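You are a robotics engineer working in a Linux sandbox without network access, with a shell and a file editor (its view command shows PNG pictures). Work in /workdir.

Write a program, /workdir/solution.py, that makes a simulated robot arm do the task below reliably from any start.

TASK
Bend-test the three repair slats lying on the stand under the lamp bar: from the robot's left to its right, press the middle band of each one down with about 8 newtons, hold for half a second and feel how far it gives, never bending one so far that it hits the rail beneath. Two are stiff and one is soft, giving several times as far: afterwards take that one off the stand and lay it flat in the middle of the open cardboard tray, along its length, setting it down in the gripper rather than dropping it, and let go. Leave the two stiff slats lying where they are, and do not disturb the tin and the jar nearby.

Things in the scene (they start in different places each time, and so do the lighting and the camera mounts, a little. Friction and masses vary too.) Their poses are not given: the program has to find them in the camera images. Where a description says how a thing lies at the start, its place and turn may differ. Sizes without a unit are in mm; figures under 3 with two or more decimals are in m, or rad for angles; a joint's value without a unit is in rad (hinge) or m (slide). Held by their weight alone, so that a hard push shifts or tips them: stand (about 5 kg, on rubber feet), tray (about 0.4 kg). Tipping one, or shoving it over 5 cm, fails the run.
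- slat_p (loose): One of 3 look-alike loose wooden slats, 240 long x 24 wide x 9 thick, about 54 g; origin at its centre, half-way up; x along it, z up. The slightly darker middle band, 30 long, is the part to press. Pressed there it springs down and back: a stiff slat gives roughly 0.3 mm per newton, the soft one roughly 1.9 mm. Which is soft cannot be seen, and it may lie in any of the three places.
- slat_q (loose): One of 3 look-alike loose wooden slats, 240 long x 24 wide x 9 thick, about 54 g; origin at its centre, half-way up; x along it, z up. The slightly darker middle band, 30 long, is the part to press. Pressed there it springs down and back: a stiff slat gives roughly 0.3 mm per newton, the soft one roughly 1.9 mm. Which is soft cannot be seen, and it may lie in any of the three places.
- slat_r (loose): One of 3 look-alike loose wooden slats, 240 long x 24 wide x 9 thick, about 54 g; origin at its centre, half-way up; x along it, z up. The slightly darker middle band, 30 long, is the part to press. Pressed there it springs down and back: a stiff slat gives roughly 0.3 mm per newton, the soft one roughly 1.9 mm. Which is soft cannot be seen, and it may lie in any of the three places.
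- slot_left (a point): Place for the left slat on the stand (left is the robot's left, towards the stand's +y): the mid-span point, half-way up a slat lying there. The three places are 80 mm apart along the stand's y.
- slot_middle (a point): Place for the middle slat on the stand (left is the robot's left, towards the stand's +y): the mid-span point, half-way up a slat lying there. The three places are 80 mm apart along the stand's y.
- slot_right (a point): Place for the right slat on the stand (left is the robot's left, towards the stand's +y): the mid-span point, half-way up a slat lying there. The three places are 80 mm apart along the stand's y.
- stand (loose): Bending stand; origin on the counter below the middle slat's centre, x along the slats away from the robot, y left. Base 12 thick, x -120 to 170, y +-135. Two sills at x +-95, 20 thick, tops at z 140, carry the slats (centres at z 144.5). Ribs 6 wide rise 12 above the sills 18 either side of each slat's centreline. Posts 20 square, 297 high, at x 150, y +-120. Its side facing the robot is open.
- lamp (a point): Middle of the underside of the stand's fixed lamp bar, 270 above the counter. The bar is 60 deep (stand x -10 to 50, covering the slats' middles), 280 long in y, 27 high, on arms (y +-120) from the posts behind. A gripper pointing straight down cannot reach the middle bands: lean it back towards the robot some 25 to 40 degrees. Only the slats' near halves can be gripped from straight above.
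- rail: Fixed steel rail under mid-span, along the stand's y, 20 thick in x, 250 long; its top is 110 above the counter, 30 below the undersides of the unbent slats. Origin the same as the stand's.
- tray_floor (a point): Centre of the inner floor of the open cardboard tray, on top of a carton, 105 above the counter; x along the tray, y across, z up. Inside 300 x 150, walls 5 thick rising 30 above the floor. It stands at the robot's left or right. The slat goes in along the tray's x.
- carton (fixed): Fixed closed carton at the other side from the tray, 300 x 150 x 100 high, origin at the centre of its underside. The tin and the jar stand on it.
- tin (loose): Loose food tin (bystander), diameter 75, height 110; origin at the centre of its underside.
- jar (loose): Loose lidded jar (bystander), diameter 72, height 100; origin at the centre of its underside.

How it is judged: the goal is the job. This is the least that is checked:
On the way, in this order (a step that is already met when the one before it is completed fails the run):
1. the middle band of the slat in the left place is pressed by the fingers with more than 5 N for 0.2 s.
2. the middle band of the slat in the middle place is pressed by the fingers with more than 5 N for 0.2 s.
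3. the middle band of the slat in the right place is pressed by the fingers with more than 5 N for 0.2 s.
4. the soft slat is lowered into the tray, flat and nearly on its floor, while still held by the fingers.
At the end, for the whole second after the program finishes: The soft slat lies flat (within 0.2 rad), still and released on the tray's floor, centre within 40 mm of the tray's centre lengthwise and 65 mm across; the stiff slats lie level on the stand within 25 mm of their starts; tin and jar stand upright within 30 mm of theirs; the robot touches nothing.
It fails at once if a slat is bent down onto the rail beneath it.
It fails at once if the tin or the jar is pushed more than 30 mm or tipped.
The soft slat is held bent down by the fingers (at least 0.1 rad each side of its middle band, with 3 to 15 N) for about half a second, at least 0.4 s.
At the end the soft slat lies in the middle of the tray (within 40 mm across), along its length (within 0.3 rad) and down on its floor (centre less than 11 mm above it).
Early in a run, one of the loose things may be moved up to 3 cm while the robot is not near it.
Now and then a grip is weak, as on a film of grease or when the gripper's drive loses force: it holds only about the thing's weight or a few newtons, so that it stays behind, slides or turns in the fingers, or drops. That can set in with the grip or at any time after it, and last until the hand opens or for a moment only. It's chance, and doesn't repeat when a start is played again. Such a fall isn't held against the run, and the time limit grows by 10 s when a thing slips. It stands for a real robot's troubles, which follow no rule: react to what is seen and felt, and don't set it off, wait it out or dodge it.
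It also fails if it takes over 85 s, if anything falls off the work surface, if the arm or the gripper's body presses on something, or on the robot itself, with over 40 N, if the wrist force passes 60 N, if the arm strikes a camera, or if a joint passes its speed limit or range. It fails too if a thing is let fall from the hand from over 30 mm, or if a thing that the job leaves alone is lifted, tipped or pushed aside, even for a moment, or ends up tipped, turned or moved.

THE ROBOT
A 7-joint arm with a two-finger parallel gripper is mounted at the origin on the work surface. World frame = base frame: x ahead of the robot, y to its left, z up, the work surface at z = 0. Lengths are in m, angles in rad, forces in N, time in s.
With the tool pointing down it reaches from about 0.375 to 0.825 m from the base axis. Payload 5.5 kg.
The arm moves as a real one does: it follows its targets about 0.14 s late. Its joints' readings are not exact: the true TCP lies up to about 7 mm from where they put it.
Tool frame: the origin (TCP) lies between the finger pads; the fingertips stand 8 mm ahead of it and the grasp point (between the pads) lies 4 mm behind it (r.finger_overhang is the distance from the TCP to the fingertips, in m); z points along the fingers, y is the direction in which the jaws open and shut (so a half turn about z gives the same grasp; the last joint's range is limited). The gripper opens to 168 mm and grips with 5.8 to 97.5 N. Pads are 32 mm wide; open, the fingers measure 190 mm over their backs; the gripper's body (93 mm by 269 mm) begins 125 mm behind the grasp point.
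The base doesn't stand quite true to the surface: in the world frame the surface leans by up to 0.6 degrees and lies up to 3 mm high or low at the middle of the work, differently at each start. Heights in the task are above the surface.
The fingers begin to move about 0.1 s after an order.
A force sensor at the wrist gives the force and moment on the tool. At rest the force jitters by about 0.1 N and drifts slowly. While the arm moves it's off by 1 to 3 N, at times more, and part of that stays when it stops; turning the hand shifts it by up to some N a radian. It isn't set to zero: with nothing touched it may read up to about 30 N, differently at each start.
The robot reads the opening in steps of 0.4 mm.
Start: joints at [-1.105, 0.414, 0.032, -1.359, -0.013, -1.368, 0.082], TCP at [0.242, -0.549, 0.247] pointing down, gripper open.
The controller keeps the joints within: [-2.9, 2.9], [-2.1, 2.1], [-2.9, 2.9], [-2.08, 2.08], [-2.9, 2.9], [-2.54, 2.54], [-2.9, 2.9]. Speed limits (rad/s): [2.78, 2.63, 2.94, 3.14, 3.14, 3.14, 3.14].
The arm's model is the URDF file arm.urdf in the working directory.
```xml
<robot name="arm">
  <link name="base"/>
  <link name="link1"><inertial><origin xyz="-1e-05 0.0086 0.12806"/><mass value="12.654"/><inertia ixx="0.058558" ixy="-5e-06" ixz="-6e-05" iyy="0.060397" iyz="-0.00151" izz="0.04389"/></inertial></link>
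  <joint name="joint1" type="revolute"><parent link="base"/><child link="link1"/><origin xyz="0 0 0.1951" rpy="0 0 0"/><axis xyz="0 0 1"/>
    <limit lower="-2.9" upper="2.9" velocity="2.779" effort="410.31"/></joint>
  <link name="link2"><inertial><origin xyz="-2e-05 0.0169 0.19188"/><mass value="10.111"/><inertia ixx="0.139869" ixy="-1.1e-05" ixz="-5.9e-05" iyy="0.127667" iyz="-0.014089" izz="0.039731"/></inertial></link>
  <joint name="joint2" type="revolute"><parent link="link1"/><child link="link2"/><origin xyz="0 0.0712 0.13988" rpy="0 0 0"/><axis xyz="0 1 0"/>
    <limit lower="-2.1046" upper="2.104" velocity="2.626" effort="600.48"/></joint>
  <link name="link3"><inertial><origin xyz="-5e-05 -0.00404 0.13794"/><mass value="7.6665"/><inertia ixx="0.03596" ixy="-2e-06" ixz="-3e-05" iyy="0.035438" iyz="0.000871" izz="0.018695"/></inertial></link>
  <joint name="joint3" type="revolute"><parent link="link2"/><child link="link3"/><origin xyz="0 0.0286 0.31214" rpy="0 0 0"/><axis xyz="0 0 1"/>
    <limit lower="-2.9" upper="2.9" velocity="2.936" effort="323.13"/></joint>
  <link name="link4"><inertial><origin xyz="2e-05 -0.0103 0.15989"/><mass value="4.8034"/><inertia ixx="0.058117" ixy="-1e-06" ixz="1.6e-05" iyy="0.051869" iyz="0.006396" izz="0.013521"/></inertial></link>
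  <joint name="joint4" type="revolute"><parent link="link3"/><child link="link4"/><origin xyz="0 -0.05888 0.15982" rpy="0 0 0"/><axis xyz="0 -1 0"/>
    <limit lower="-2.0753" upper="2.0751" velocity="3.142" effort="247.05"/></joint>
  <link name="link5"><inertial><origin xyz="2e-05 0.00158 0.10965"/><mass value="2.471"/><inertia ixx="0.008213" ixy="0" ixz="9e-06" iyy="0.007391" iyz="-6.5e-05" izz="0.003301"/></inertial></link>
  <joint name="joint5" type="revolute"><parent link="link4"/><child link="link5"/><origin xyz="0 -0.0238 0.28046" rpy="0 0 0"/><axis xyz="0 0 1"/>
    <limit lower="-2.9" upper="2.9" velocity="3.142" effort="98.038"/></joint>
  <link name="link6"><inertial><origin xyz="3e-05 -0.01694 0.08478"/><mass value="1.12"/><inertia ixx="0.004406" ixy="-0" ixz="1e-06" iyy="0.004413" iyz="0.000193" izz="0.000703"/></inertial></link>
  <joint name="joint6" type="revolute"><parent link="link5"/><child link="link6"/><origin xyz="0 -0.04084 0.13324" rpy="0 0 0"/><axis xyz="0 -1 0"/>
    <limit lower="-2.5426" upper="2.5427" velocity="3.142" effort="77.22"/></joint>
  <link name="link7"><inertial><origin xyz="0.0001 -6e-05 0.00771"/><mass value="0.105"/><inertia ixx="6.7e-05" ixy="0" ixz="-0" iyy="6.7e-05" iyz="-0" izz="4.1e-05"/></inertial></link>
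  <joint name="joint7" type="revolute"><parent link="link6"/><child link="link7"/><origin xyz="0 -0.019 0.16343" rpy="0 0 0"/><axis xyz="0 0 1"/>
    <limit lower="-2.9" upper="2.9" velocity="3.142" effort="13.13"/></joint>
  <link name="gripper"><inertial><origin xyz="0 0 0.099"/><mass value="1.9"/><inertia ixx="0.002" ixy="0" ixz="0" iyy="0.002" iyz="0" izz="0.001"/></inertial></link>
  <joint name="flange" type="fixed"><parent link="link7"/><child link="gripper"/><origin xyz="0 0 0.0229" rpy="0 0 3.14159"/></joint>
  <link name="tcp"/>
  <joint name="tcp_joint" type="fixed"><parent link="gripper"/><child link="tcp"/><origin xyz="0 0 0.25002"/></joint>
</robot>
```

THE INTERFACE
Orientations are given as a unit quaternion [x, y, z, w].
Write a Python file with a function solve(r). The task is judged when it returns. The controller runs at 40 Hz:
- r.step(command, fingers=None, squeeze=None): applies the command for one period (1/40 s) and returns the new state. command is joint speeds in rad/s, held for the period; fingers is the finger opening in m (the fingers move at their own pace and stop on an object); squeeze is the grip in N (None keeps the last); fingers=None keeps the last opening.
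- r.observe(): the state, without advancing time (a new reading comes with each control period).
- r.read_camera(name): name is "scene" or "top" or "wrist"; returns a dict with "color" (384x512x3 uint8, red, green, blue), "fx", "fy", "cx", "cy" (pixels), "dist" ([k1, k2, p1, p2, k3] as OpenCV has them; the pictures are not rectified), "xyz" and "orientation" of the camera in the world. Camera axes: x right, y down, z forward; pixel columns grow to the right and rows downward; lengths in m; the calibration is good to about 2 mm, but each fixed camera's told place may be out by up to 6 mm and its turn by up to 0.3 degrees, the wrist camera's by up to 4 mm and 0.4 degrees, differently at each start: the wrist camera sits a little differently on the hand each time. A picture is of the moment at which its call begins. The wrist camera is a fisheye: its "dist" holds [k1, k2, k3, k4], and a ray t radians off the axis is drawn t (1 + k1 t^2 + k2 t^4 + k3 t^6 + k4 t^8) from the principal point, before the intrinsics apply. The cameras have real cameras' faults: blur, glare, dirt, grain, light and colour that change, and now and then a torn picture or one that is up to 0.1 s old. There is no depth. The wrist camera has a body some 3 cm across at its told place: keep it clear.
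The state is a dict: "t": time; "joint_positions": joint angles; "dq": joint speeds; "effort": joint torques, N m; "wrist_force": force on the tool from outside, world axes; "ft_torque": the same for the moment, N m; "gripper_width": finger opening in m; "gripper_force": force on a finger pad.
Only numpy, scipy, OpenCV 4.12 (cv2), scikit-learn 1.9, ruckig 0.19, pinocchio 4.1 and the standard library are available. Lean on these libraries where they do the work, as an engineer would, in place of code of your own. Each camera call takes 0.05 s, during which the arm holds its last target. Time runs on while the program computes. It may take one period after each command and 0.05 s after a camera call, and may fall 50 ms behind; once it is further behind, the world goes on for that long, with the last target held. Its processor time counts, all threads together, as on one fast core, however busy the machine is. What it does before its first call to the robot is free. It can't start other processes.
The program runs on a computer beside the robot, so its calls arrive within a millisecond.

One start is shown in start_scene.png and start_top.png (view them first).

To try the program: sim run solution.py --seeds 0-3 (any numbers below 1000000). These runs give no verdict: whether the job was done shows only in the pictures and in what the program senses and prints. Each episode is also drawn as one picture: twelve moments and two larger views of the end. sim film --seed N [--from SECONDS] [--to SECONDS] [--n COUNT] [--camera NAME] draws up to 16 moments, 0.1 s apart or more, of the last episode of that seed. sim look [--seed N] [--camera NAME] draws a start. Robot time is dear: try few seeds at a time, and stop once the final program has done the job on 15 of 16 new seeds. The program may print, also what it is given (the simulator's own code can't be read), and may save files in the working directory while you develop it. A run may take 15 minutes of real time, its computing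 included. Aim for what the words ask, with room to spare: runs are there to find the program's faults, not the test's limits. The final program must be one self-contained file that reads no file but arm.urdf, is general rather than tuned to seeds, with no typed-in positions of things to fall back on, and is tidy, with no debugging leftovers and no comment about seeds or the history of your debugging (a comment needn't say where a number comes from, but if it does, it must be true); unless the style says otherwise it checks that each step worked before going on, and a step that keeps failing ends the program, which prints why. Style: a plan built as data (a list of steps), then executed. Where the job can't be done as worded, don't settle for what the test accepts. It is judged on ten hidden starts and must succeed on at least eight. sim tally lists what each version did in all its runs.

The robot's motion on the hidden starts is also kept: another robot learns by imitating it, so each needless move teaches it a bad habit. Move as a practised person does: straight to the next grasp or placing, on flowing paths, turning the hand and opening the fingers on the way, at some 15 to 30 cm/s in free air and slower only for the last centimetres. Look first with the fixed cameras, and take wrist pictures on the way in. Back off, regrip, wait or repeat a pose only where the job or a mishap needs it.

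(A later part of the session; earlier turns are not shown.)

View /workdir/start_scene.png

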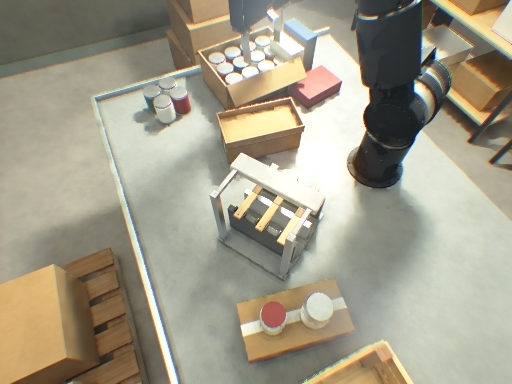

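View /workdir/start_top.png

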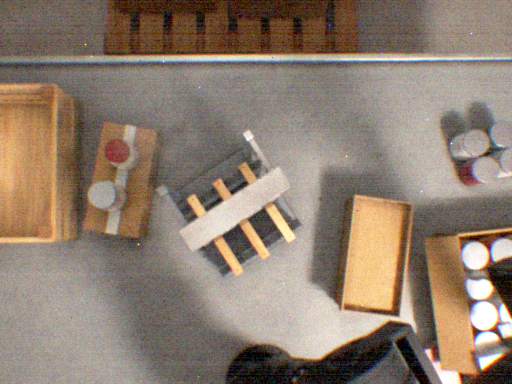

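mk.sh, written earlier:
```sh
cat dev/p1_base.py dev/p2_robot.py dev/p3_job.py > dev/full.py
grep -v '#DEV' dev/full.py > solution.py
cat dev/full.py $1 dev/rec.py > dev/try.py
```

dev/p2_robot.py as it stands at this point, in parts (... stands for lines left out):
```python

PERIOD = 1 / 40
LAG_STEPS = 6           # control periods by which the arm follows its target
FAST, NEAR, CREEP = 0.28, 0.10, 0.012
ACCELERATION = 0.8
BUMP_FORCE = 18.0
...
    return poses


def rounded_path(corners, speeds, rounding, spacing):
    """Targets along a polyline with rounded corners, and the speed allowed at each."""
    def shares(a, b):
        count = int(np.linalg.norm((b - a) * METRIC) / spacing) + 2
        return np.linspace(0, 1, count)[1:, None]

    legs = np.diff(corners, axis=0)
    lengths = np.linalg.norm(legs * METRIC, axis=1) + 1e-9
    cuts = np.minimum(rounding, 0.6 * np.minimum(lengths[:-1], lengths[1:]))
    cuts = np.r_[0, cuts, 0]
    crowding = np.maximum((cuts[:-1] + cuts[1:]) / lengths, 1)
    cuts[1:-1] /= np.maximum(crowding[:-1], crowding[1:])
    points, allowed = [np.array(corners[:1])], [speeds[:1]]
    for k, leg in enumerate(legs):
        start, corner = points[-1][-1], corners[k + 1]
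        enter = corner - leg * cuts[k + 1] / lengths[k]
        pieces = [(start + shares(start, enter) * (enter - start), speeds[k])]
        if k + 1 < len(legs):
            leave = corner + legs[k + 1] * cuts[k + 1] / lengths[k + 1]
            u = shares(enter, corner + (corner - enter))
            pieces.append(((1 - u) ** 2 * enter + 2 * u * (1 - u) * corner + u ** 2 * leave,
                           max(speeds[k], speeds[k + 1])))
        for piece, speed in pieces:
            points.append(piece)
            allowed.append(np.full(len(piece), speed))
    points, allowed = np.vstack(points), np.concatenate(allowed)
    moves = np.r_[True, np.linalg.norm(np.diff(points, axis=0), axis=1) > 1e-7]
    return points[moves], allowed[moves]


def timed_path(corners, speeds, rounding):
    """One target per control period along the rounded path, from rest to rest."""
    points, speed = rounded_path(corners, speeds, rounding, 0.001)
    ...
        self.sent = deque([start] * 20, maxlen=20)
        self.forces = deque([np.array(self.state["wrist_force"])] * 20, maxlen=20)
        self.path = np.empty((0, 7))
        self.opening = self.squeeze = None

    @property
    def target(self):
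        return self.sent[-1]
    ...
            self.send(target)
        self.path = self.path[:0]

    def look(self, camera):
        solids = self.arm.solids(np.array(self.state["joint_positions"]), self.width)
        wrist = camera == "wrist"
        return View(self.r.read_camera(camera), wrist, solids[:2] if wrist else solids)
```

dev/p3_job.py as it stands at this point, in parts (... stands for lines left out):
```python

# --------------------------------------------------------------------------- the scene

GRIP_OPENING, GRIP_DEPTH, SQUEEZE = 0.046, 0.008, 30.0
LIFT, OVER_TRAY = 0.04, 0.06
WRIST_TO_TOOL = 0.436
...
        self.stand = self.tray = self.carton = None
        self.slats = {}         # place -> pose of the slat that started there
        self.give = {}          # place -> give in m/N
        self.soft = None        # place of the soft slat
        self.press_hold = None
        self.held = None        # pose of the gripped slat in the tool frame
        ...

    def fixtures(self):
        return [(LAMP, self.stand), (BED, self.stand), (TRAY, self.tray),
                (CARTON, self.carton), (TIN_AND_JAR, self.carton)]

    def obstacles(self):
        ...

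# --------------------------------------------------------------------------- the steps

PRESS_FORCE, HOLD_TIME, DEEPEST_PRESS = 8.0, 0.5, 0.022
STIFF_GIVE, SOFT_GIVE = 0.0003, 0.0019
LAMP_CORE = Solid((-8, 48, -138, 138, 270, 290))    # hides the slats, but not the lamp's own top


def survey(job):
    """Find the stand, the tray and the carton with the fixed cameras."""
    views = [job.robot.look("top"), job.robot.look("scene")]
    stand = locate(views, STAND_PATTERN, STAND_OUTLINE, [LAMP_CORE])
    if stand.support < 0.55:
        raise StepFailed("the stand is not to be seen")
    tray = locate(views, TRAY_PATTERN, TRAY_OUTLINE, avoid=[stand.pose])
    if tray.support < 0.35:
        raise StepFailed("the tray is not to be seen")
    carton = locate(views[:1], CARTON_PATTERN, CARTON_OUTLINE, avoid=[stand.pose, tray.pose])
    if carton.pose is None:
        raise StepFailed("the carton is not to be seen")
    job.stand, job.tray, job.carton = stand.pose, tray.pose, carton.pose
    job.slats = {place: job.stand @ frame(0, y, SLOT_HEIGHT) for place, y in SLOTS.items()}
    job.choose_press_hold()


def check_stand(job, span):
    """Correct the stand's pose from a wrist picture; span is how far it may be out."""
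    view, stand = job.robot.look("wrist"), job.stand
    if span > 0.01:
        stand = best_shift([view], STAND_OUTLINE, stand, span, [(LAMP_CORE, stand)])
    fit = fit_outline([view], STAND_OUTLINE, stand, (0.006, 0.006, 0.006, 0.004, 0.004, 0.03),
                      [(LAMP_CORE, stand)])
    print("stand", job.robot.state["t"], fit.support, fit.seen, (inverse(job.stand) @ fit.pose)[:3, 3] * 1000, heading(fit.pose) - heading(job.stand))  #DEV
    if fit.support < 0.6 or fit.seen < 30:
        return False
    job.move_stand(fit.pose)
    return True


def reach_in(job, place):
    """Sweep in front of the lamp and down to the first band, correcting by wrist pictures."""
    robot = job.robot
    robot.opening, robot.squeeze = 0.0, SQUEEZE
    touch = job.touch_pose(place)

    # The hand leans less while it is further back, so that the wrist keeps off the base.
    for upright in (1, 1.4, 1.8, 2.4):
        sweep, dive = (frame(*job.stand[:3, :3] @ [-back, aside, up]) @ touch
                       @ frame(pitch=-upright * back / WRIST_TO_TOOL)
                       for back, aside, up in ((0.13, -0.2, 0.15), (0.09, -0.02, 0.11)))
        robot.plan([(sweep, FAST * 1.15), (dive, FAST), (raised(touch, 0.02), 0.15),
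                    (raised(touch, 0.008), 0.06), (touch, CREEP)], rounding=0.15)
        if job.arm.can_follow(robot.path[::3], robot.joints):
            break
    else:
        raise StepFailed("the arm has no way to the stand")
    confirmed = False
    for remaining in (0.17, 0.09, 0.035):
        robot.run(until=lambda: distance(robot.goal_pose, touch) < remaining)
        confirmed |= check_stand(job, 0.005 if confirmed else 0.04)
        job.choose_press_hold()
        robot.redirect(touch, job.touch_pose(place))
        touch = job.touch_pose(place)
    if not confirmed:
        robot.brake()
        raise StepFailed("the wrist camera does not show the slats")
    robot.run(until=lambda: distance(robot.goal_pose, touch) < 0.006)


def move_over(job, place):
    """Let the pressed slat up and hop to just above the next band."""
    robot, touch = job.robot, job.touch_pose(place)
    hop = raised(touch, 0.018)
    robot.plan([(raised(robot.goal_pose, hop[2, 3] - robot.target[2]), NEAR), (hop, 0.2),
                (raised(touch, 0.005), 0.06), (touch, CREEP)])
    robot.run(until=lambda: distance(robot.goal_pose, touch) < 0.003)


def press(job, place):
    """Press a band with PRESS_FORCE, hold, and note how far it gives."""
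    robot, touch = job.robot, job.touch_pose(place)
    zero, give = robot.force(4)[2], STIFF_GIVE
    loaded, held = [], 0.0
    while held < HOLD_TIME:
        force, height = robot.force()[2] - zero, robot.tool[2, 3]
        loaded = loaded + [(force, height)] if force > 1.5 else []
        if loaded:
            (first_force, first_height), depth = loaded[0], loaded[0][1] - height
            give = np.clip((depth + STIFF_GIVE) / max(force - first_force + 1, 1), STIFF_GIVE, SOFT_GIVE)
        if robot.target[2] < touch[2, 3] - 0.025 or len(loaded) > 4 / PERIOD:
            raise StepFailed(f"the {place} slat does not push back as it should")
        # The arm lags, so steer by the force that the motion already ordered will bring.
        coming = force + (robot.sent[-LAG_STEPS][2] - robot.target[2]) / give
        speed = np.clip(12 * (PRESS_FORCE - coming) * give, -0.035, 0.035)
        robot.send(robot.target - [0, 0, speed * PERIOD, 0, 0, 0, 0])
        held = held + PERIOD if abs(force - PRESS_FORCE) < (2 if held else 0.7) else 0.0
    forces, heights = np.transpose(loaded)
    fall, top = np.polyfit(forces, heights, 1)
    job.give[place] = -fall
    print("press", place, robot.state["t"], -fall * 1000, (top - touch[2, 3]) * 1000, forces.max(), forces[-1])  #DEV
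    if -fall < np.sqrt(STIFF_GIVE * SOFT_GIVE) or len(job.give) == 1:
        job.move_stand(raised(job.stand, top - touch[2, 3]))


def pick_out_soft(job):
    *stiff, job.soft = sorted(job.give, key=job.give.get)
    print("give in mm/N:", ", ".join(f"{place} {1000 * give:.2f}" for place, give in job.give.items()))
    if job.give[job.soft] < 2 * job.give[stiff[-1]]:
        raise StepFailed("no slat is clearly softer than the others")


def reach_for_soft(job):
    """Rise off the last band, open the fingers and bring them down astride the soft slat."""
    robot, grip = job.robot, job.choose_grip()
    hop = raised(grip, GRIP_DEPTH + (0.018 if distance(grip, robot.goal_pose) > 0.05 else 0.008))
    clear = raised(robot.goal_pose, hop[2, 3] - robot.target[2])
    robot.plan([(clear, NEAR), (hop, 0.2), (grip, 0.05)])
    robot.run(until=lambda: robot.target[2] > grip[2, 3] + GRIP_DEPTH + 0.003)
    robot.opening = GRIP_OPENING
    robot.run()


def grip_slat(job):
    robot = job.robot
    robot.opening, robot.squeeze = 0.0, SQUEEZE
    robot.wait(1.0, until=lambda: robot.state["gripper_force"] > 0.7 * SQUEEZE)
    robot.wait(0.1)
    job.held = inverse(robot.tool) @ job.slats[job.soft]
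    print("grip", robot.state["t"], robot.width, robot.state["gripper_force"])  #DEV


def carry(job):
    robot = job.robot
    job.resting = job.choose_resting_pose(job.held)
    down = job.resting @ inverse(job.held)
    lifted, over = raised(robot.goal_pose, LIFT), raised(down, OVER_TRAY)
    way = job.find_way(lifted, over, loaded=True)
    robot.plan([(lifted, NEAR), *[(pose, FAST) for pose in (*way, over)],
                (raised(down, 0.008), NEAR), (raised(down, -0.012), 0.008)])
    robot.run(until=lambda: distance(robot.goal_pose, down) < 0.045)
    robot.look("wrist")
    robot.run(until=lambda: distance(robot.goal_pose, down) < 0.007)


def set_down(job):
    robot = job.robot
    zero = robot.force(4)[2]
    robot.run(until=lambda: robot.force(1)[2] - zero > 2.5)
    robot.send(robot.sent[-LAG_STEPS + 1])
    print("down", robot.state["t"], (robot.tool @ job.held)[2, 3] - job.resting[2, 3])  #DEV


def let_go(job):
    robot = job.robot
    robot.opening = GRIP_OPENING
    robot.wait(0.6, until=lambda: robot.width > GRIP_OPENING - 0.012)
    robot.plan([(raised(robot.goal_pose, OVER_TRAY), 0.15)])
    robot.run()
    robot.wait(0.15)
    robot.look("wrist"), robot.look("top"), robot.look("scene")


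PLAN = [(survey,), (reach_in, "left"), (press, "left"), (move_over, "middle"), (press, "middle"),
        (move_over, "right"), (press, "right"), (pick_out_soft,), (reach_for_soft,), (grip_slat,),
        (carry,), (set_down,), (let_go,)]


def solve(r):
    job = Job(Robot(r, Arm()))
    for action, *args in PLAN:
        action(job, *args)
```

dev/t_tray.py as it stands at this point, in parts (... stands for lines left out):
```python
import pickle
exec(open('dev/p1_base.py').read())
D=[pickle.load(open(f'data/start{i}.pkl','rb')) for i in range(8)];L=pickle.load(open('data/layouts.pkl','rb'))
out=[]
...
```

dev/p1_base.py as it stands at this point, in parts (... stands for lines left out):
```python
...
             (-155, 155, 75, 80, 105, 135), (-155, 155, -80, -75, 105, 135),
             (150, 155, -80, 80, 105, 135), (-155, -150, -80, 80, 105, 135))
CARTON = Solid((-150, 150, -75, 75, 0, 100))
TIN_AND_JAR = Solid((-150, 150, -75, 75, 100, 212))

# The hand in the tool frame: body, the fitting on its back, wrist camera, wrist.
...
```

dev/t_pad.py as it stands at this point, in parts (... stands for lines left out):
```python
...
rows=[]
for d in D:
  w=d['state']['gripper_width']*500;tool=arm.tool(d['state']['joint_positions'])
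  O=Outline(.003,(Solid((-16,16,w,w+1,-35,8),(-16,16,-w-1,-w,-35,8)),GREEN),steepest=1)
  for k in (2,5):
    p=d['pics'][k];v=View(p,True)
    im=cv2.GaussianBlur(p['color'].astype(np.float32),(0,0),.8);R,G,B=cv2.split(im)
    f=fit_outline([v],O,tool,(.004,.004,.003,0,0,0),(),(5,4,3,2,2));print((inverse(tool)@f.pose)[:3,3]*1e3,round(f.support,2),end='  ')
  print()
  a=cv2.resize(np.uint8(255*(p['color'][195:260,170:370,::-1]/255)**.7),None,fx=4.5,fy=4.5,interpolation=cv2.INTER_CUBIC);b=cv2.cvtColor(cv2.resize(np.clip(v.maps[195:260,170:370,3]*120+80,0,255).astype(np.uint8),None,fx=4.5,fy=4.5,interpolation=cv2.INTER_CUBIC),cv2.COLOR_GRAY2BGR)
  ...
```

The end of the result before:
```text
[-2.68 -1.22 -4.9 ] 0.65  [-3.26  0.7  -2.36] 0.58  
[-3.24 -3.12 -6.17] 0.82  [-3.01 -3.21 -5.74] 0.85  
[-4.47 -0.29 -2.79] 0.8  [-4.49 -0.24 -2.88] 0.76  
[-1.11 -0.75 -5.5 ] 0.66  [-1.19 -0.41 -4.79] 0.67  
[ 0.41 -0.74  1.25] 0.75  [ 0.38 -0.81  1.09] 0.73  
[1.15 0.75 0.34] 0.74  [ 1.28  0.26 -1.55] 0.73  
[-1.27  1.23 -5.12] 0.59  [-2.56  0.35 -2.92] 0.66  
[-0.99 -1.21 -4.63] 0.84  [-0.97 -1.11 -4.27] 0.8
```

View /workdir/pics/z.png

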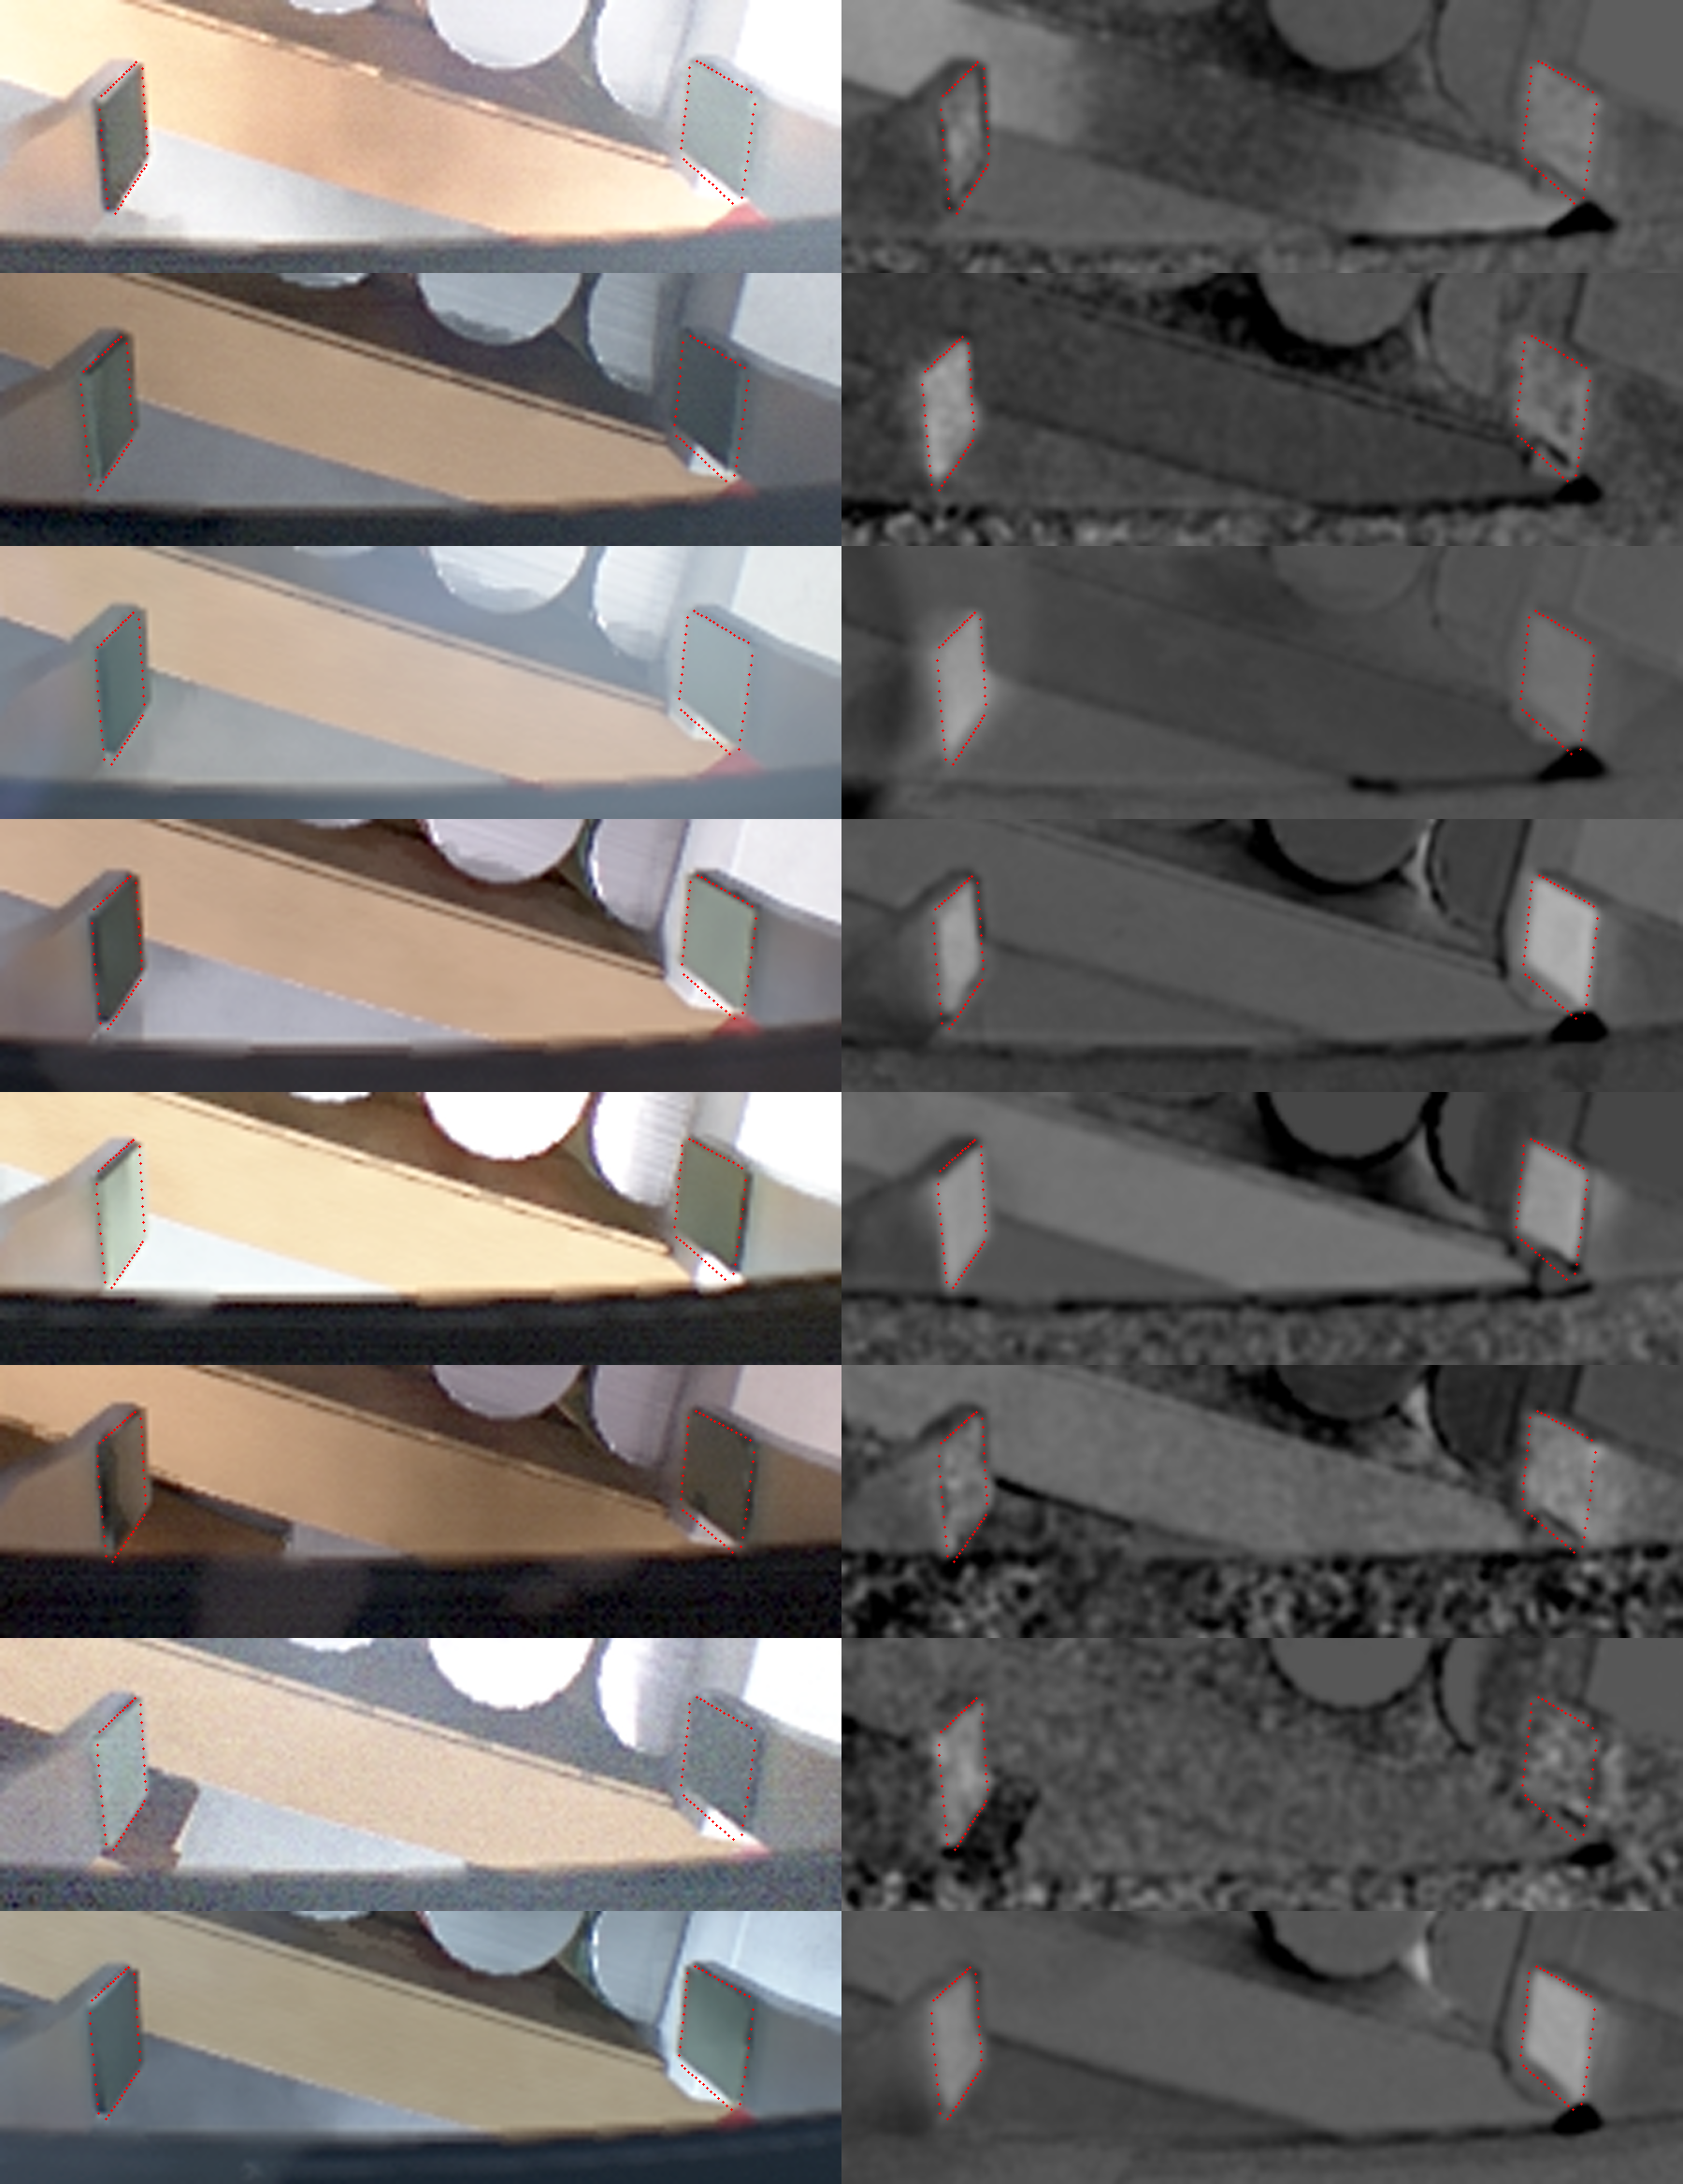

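```bash
cd /workdir; sed -i 's/Solid((-16,16,w,w+1,-35,8),(-16,16,-w-1,-w,-35,8))/Solid((-15,15,w,w+1,-37,5),(-15,15,-w-1,-w,-37,5))/; s/(.004,.004,.003,0,0,0)/(.003,.003,.001,0,0,0)/' dev/t_pad.py; python3 dev/t_pad.py
python3 - <<'E'
s=open('dev/p2_robot.py').read()
a=s.index("def rounded_path");b=s.index("def timed_path")
s=s[:a]+'''def rounded_path(corners, speeds, rounding, spacing):
    """Targets along a polyline with rounded corners, and the speed allowed at each."""
    def shares(length):
        return np.linspace(0, 1, int(length / spacing) + 2)[1:, None]

    legs = np.diff(corners, axis=0)
    lengths = np.linalg.norm(legs * METRIC, axis=1) + 1e-9
    ways = legs * METRIC / lengths[:, None]
    turns = np.r_[0, (ways[:-1] * ways[1:]).sum(axis=1) < 0.95, 0]
    cuts = np.minimum(rounding, lengths / np.maximum(turns[:-1] + turns[1:], 1))
    points, allowed = [np.array(corners[:1])], [speeds[:1]]
    for k, corner in enumerate(corners[1:]):
        start = points[-1][-1]
        enter = corner - turns[k + 1] * legs[k] * cuts[k] / lengths[k]
        points.append(start + shares(np.linalg.norm((enter - start) * METRIC)) * (enter - start))
        allowed.append(np.full(len(points[-1]), speeds[k]))
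        if turns[k + 1]:
            leave = corner + legs[k + 1] * cuts[k + 1] / lengths[k + 1]
            u = shares(cuts[k] + cuts[k + 1])
            points.append((1 - u) ** 2 * enter + 2 * u * (1 - u) * corner + u ** 2 * leave)
            allowed.append(speeds[k] + u[:, 0] * (speeds[k + 1] - speeds[k]))
    points, allowed = np.vstack(points), np.concatenate(allowed)
    moves = np.r_[True, np.linalg.norm(np.diff(points, axis=0), axis=1) > 1e-6]
    return points[moves], allowed[moves]


'''+s[b:]
s=s.replace("FAST, NEAR, CREEP = 0.28, 0.10, 0.012","FAST, NEAR, CREEP = 0.28, 0.12, 0.015")
s=s.replace("""        self.opening = self.squeeze = None
""","""        self.opening = self.squeeze = None
        self.wrist_camera_error = np.zeros(3)
""")
a=s.index("    def look(self")
s=s[:a]+'''    def look(self, camera):
        solids = self.arm.solids(np.array(self.state["joint_positions"]), self.width)
        if camera != "wrist":
            return View(self.r.read_camera(camera), robot=solids)
        view = View(self.r.read_camera(camera), fisheye=True, robot=solids[:2])
        view.eye -= self.tool[:3, :3] @ self.wrist_camera_error
        return view

    def calibrate_wrist_camera(self):
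        """Find the error in the camera's told place from where it shows the green finger pads."""
        inner = 500 * self.width
        pads = Solid(*[(-15, 15, side * inner, side * (inner + 1), -37, 5) for side in (-1, 1)])
        view = View(self.r.read_camera("wrist"), fisheye=True)
        fit = fit_outline([view], Outline(0.003, (pads, GREEN), steepest=1), self.tool,
                          (0.003, 0.003, 0.001, 0, 0, 0), reaches=(5, 4, 3, 2, 2))
        error = (inverse(self.tool) @ fit.pose)[:3, 3]
        print("pads", error * 1000, fit.support)  #DEV
        if fit.support > 0.45 and np.linalg.norm(error) < 0.008:
            self.wrist_camera_error = error

'''
open('dev/p2_robot.py','w').write(s)

s=open('dev/p3_job.py').read()
a=s.index("def survey(job)");b=s.index("PLAN = [")
s=s[:a]+'''def survey(job):
    """Find the stand, the tray and the carton with the fixed cameras."""
    views = [job.robot.look("top"), job.robot.look("scene")]
    stand = locate(views, STAND_PATTERN, STAND_OUTLINE, [LAMP_CORE])
    if stand.support < 0.55:
        raise StepFailed("the stand is not to be seen")
    tray = locate(views, TRAY_PATTERN, TRAY_OUTLINE, avoid=[stand.pose])
    if tray.support < 0.35:
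        raise StepFailed("the tray is not to be seen")
    carton = locate(views[:1], CARTON_PATTERN, CARTON_OUTLINE, avoid=[stand.pose, tray.pose])
    if carton.pose is None:
        raise StepFailed("the carton is not to be seen")
    job.stand, job.tray, job.carton = stand.pose, tray.pose, carton.pose
    job.slats = {place: job.stand @ frame(0, y, SLOT_HEIGHT) for place, y in SLOTS.items()}
    job.robot.calibrate_wrist_camera()
    job.choose_press_hold()


def check_stand(job, span):
    """Correct the stand's pose from a wrist picture; span is how far it may be out."""
    view, stand = job.robot.look("wrist"), job.stand
    if span > 0.01:
        stand = best_shift([view], STAND_OUTLINE, stand, span, [(LAMP_CORE, stand)])
    fit = fit_outline([view], STAND_OUTLINE, stand, (0.006, 0.006, 0.006, 0, 0, 0.03),
                      [(LAMP_CORE, stand)])
    print("stand", job.robot.state["t"], round(fit.support, 2), fit.seen, (inverse(job.stand) @ fit.pose)[:3, 3] * 1000, round(heading(fit.pose) - heading(job.stand), 3))  #DEV
    if fit.support < 0.65 or fit.seen < 30:
        return False
    job.move_stand(fit.pose)
    return True


def fixed_views(job):
    """Top and scene pictures, shifted so that they show the stand where the hand found it."""
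    views = [job.robot.look("top"), job.robot.look("scene")]
    for view in views:
        fit = fit_outline([view], STAND_OUTLINE, job.stand, (0.01, 0.01, 0, 0, 0, 0),
                          [(LAMP_CORE, job.stand)])
        print("align", (job.stand - fit.pose)[:3, 3] * 1000, round(fit.support, 2), fit.seen)  #DEV
        if fit.support > 0.6 and fit.seen > 30:
            view.eye += job.stand[:3, 3] - fit.pose[:3, 3]
    return views


def check_tray(job, views=None):
    """Look for the tray again, as it may have been moved."""
    views, blockers = views or fixed_views(job), [(LAMP, job.stand), (BED, job.stand)]
    tray = raised(job.tray, job.stand[2, 3] - job.tray[2, 3])
    tray = best_shift(views, TRAY_OUTLINE, tray, 0.04, blockers)
    fit = fit_outline(views, TRAY_OUTLINE, tray, (0.01, 0.01, 0, 0, 0, 0.06), blockers)
    print("tray", job.robot.state["t"], round(fit.support, 2), fit.seen, (inverse(job.tray) @ fit.pose)[:3, 3] * 1000, round(heading(fit.pose) - heading(job.tray), 3))  #DEV
    if fit.support > 0.45 and fit.seen > 25:
        job.tray = fit.pose


def reach_in(job, place):
    """Sweep in front of the lamp and down to the first band, correcting by wrist pictures."""
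    robot, touch = job.robot, job.touch_pose(place)
    robot.opening, robot.squeeze = 0.0, SQUEEZE
    # The hand leans less while it is further back, so that the wrist keeps off the base.
    for upright in (1, 1.4, 1.8, 2.4):
        sweep, dive = (frame(*job.stand[:3, :3] @ [-back, aside, up]) @ touch
                       @ frame(pitch=-upright * back / WRIST_TO_TOOL)
                       for back, aside, up in ((0.13, -0.2, 0.15), (0.09, -0.02, 0.11)))
        robot.plan([(sweep, FAST), (dive, 0.22), (raised(touch, 0.025), 0.14),
                    (raised(touch, 0.006), 0.07), (touch, CREEP)], rounding=0.15)
        if job.arm.can_follow(robot.path[::3], robot.joints):
            break
    else:
        raise StepFailed("the arm has no way to the stand")
    confirmed = False
    for remaining in (0.16, 0.09, 0.04):
        robot.run(until=lambda: distance(robot.goal_pose, touch) < remaining)
        confirmed |= check_stand(job, 0.005 if confirmed else 0.04)
        job.choose_press_hold()
        robot.redirect(touch, job.touch_pose(place))
        touch = job.touch_pose(place)
    if not confirmed:
        robot.brake()
        raise StepFailed("the wrist camera does not show the slats")
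    robot.run(until=lambda: distance(robot.goal_pose, touch) < 0.005)


def hop(job, landing, speed=CREEP):
    """Queue an arc from the present slat up, across and down to just above a landing pose."""
    robot, top = job.robot, job.slats["middle"] @ hand_pose(job.robot.target[4], [0, 0, 0.0045])
    clear, apex = (raised(robot.goal_pose, top[2, 3] + rise - robot.target[2]) for rise in (0.003, 0.024))
    return [(clear, NEAR), (apex, 0.2), (raised(landing, apex[2, 3] - landing[2, 3]), 0.2)]


def move_over(job, place):
    """Let the pressed slat up and hop to just above the next band."""
    robot, touch = job.robot, job.touch_pose(place)
    robot.plan([*hop(job, touch), (raised(touch, 0.004), NEAR), (touch, CREEP)])
    robot.run(until=lambda: distance(robot.goal_pose, touch) < 0.003)


def press(job, place, meanwhile=None):
    """Press a band with PRESS_FORCE, hold, and note how far it gives."""
    robot, expected = job.robot, job.touch_pose(place)[2, 3]
    zero, lowest = robot.force(6)[2], expected - DEEPEST_PRESS - 0.002
    started, held_from, loaded = robot.state["t"], np.inf, []
    while robot.state["t"] - held_from < HOLD_TIME:
        # The two pads share the load, and read it without the wrist sensor's drift.
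        force = max(2 * robot.state["gripper_force"], robot.force()[2] - zero - WRIST_DRIFT)
        height, speed = robot.tool[2, 3], CREEP
        loaded = loaded + [(force, height)] if force > 0.3 else []
        if loaded:
            first_force, first_height = loaded[0]
            give = (first_height - height + 0.3 * STIFF_GIVE) / (max(force - first_force, 0) + 0.3)
            give = np.clip(give, STIFF_GIVE, SOFTEST_GIVE)
            lowest = max(expected - 0.002, first_height + first_force * give) - DEEPEST_PRESS
            # The arm lags, so steer by the force that the motion already ordered will bring.
            coming = force + (robot.sent[-LAG_STEPS][2] - robot.target[2]) / give
            speed = np.clip(12 * (PRESS_FORCE - coming) * give, -0.04, 0.04)
        speed = min(speed, 12 * (robot.target[2] - lowest))
        robot.send(robot.target - [0, 0, speed * PERIOD, 0, 0, 0, 0])
        if held_from == np.inf and force > PRESS_FORCE - (2 if height < lowest + 0.002 else 0.6):
            held_from = robot.state["t"]
        if meanwhile and robot.state["t"] - held_from > 0.2:
            meanwhile = meanwhile(job)
        if held_from == np.inf and robot.state["t"] - started > 3.5:
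            raise StepFailed(f"the {place} slat does not push back as it should")
    if not loaded or 2 * robot.state["gripper_force"] < PRESS_FORCE - 2.5:
        raise StepFailed(f"the fingers did not stay on the {place} slat")
    forces, heights = np.transpose(loaded)
    fall, top = np.polyfit(forces, heights, 1)
    job.give[place] = -fall
    job.tops[place] = top
    print("press", place, robot.state["t"], np.array([-fall * 1000, (top - expected) * 1000, forces.max(), forces[-1], robot.force()[2] - zero, 1000 * (top - height)]))  #DEV
    job.move_stand(raised(job.stand, top - expected))


def pick_out_soft(job):
    *stiff, job.soft = sorted(job.give, key=job.give.get)
    print("give in mm/N:", ", ".join(f"{place} {1000 * give:.2f}" for place, give in job.give.items()))
    if job.give[job.soft] < 2 * job.give[stiff[-1]]:
        raise StepFailed("no slat is clearly softer than the others")
    job.slats[job.soft] = raised(job.slats[job.soft], job.tops[job.soft] - job.touch_pose(job.soft)[2, 3])


def reach_for_soft(job):
    """Rise off the last band, open the fingers and bring them down astride the soft slat."""
    robot, grip = job.robot, job.choose_grip()
    above = raised(grip, GRIP_DEPTH + 0.004)
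    if job.soft == list(SLOTS)[-1]:
        robot.plan([(above, NEAR)])
    else:
        robot.plan([*hop(job, grip), (above, NEAR), (grip, 0.05)])
    robot.run(until=lambda: robot.target[2] > above[2, 3] - 0.003)
    robot.opening = GRIP_OPENING
    robot.run()
    if distance(robot.goal_pose, grip) > 0.001:
        robot.wait(0.5, until=lambda: robot.width > SLAT_WIDTH)
        robot.plan([(grip, 0.05)])
        robot.run()


def grip_slat(job):
    robot = job.robot
    robot.opening, robot.squeeze = 0.0, SQUEEZE
    robot.wait(1.0, until=lambda: robot.state["gripper_force"] > 0.7 * SQUEEZE)
    job.held = inverse(robot.tool) @ job.slats[job.soft]
    print("grip", robot.state["t"], robot.width, robot.state["gripper_force"])  #DEV


def carry(job):
    robot = job.robot
    job.resting = job.choose_resting_pose(job.held)
    down = job.resting @ inverse(job.held)
    lifted, over = raised(robot.goal_pose, LIFT), raised(down, OVER_TRAY)
    way = job.find_way(lifted, over, loaded=True)
    robot.plan([(raised(robot.goal_pose, 0.016), NEAR), *[(pose, FAST) for pose in (lifted, *way, over)],
                (raised(down, 0.04), 0.16), (raised(down, 0.004), NEAR), (raised(down, -0.012), 0.005)])
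    robot.run(until=lambda: distance(robot.goal_pose, down) < 0.055)
    check_tray(job, [robot.look("wrist")])
    robot.run(until=lambda: distance(robot.goal_pose, down) < 0.0035)


def set_down(job):
    robot = job.robot
    zero = robot.force(4)[2]
    robot.run(until=lambda: robot.force(1)[2] - zero > 3)
    robot.send(robot.sent[-LAG_STEPS - 2])
    print("down", robot.state["t"], (robot.tool @ job.held)[2, 3] - job.resting[2, 3])  #DEV


def let_go(job):
    robot = job.robot
    robot.opening = GRIP_OPENING
    robot.wait(0.6, until=lambda: robot.width > GRIP_OPENING - 0.012)
    robot.plan([(raised(robot.goal_pose, OVER_TRAY), 0.15)])
    robot.run()
    robot.wait(0.15)
    robot.look("wrist"), robot.look("top"), robot.look("scene")


'''+s[b:]
s=s.replace('(press, "right")','(press, "right", check_tray)')
s=s.replace("0.046, 0.008, 30.0","0.046, 0.0075, 18.0")
s=s.replace("8.0, 0.5, 0.022","8.0, 0.5, 0.024").replace("STIFF_GIVE, SOFT_GIVE = 0.0003, 0.0019","STIFF_GIVE, SOFTEST_GIVE = 0.0004, 0.003\nWRIST_DRIFT = 3.0")
s=s.replace("        self.soft = None ","        self.tops = {}          # place -> tool height at which the fingers met the slat\n        self.soft = None ")
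s=s.replace("(TIN_AND_JAR, self.carton)]","(TIN_AND_JAR, self.carton)]")
open('dev/p3_job.py','w').write(s)
s=open('dev/p1_base.py').read()
s=s.replace("Solid((-150, 150, -75, 75, 100, 212))","Solid((-130, 130, -58, 58, 100, 212))")
open('dev/p1_base.py','w').write(s)
E
sh dev/mk.sh;  OMP_NUM_THREADS=1 python3 dev/t_plan.py 1 | grep FAIL; sim run dev/try.py --seeds 3-6
```

```text
[-0.83 -0.23 -0.06] 0.59  [-1.81  0.43 -0.28] 0.65  
[-2.07 -3.24 -1.9 ] 0.82  [-0.92 -2.1  -1.37] 0.75  
[-3.48 -0.21 -0.7 ] 0.86  [-3.47 -0.17 -0.64] 0.84  
[ 0.77  0.24 -1.09] 0.8  [ 0.43  0.13 -1.21] 0.76  
[0.91 0.12 1.12] 0.76  [ 0.88 -0.04  1.04] 0.77  
[2.31 0.61 0.8 ] 0.71  [1.97 0.87 0.91] 0.72  
[ 0.1   2.71 -0.41] 0.64  [-0.67  2.04 -0.54] 0.62  
[-0.24 -0.66 -1.42] 0.79  [-0.1  -0.56 -1.1 ] 0.88  
26 [0.5  0.15] 0.23 tray [-0.04 -0.42] (30, -0.003, 0) t=4.8 v=1.3 room=0.149 gap=23,42 | FAIL there is no grip on the slat that the hand can get to
27 [0.45 0.01] -0.17 tray [-0.03 -0.35] (22, -0.008, 0) t=4.4 v=1.3 room=0.169 gap=9,52 | FAIL there is no clear way for the hand
seed 3: ran (18.92 s, 0.14 s of it while the program computed)
  peaks (forces smoothed over 0.04 s; joint_speed as a share of its limit): {'wrist_N': 11.07, 'joint_speed': 0.5}
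  printed:
    pads [ 0.575  0.204 -1.149] 0.7604166666666666
    stand 3.3417 0.95 116 [ 1.346  4.201 -4.305] 0.004
    stand 3.8917 0.93 89 [ 1.433 -0.776 -1.232] -0.0
    stand 4.3917 0.83 69 [-0.312 -0.236 -0.267] -0.004
    press left 5.9667 [0.458 3.272 8.261 8.259 8.676 3.785]
    press middle 8.5167 [ 2.771  0.527  8.015  8.015  7.819 22.493]
    align [1.791 4.268 0.   ] 0.92 93
    align [ 1.953 -4.154  0.   ] 0.69 135
    tray 10.5667 0.69 113 [24.211 -9.538 -3.975] -0.002
    press right 10.8667 [ 0.455 -0.789  8.135  8.125  7.173  3.699]
    give in mm/N: left 0.46, middle 2.77, right 0.45
    grip 12.3417 0.023374 18.525447249412537
    tray 14.1667 0.97 32 [-0.355  4.641 -0.789] 0.008
    down 16.2917 -0.003389662545224492
    data/run_493_8464.pkl (28, -0.003, 0) [ 0.493  0.049 -0.004] 0.2979710817362408
seed 4: ran (17.27 s, 0.14 s of it while the program computed)
  peaks (forces smoothed over 0.04 s; joint_speed as a share of its limit): {'wrist_N': 8.34, 'joint_speed': 0.41}
  printed:
    pads [0.865 0.013 1.049] 0.75
    stand 3.3667 0.89 122 [ 7.449 -1.048 -5.852] 0.012
    stand 3.9167 0.81 88 [ 0.299 -0.412  0.868] -0.002
    stand 4.3917 0.71 70 [ 1.662  0.683 -3.3  ] 0.004
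    press left 5.9667 [0.454 6.569 7.965 7.959 7.899 3.618]
    press middle 8.1167 [ 0.452 -0.041  8.12   8.115  7.238  3.677]
    align [7.702 2.252 0.   ] 0.84 102
    align [10.011  4.348  0.   ] 0.81 134
    tray 10.3917 0.68 109 [21.904 -8.811  0.898] -0.009
    press right 10.6667 [ 2.751  0.536  7.982  7.982  7.552 22.306]
    give in mm/N: left 0.45, middle 0.45, right 2.75
    grip 11.9167 0.023374 17.86766141653061
    tray 13.5667 0.66 32 [-8.473  1.538  0.536] -0.008
    down 14.7667 0.0012523613204447476
    data/run_550_8461.pkl (30, -0.003, 0) [0.55  0.042 0.002] 0.18968815117133547
seed 5: ran (19.27 s, 0.14 s of it while the program computed)
  peaks (forces smoothed over 0.04 s; joint_speed as a share of its limit): {'wrist_N': 10.43, 'joint_speed': 0.37}
  printed:
    pads [2.331 0.284 0.356] 0.625
    stand 3.4417 0.97 116 [ 2.134  0.152 -3.951] 0.004
    stand 3.9667 1.0 88 [ 0.85   0.358 -1.934] 0.001
    stand 4.4667 1.0 66 [-0.03  -0.08  -0.053] -0.002
    press left 6.3917 [ 2.765  5.103  7.938  7.927  8.537 22.417]
    press middle 8.7667 [ 0.457 -1.34   8.034  8.007  6.849  3.652]
    align [3.455 1.536 0.   ] 0.88 76
    align [0.111 2.883 0.   ] 0.85 140
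    tray 10.6667 0.99 69 [-22.069  12.511  -3.103] -0.005
    press right 10.9417 [ 0.458 -0.679  8.005  7.981  6.983  3.661]
    give in mm/N: left 2.77, middle 0.46, right 0.46
    grip 12.7917 0.023374 18.31058442592621
    tray 14.9917 0.88 32 [-3.927  0.51  -0.679] 0.003
    down 16.7667 -0.001693898249647316
    data/run_654_8460.pkl (30, -0.003, 0) [ 0.654  0.009 -0.004] 0.15224678742871747
seed 6: ran (16.52 s, 0.15 s of it while the program computed)
  peaks (forces smoothed over 0.04 s; joint_speed as a share of its limit): {'wrist_N': 10.11, 'joint_speed': 0.38}
  printed:
    pads [-0.669  2.04  -0.543] 0.625
    stand 3.125 0.73 115 [-0.494  3.651  1.531] 0.004
    stand 3.65 0.77 92 [ 2.064 -0.584 -1.416] 0.006
    stand 4.15 0.67 70 [ 1.867 -2.234 -4.247] -0.007
    press left 5.675 [0.446 5.059 8.212 8.208 8.319 3.663]
    press middle 7.8 [ 0.451 -0.287  8.159  8.146  8.177  3.691]
    align [4.796 1.61  0.   ] 0.93 91
    align [2.002 2.269 0.   ] 0.85 141
    tray 10.05 0.62 52 [27.264  8.63   0.461] -0.011
    press right 10.35 [ 2.816  0.455  7.885  7.865  7.078 22.731]
    give in mm/N: left 0.45, middle 0.45, right 2.82
    grip 11.6 0.023374 18.18159017711878
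    tray 12.8 0.47 32 [-5.839 -3.175  0.455] -0.01
    down 14.025 0.0010580746717897133
    data/run_561_8458.pkl (30, -0.003, 0) [ 0.561 -0.065  0.001] 0.19287109064859606
seed 3 drawn, picture: /workdir/pics/film_15_3.png
seed 4 drawn, picture: /workdir/pics/film_15_4.png
seed 5 drawn, picture: /workdir/pics/film_15_5.png
seed 6 drawn, picture: /workdir/pics/film_15_6.png
4 run
```

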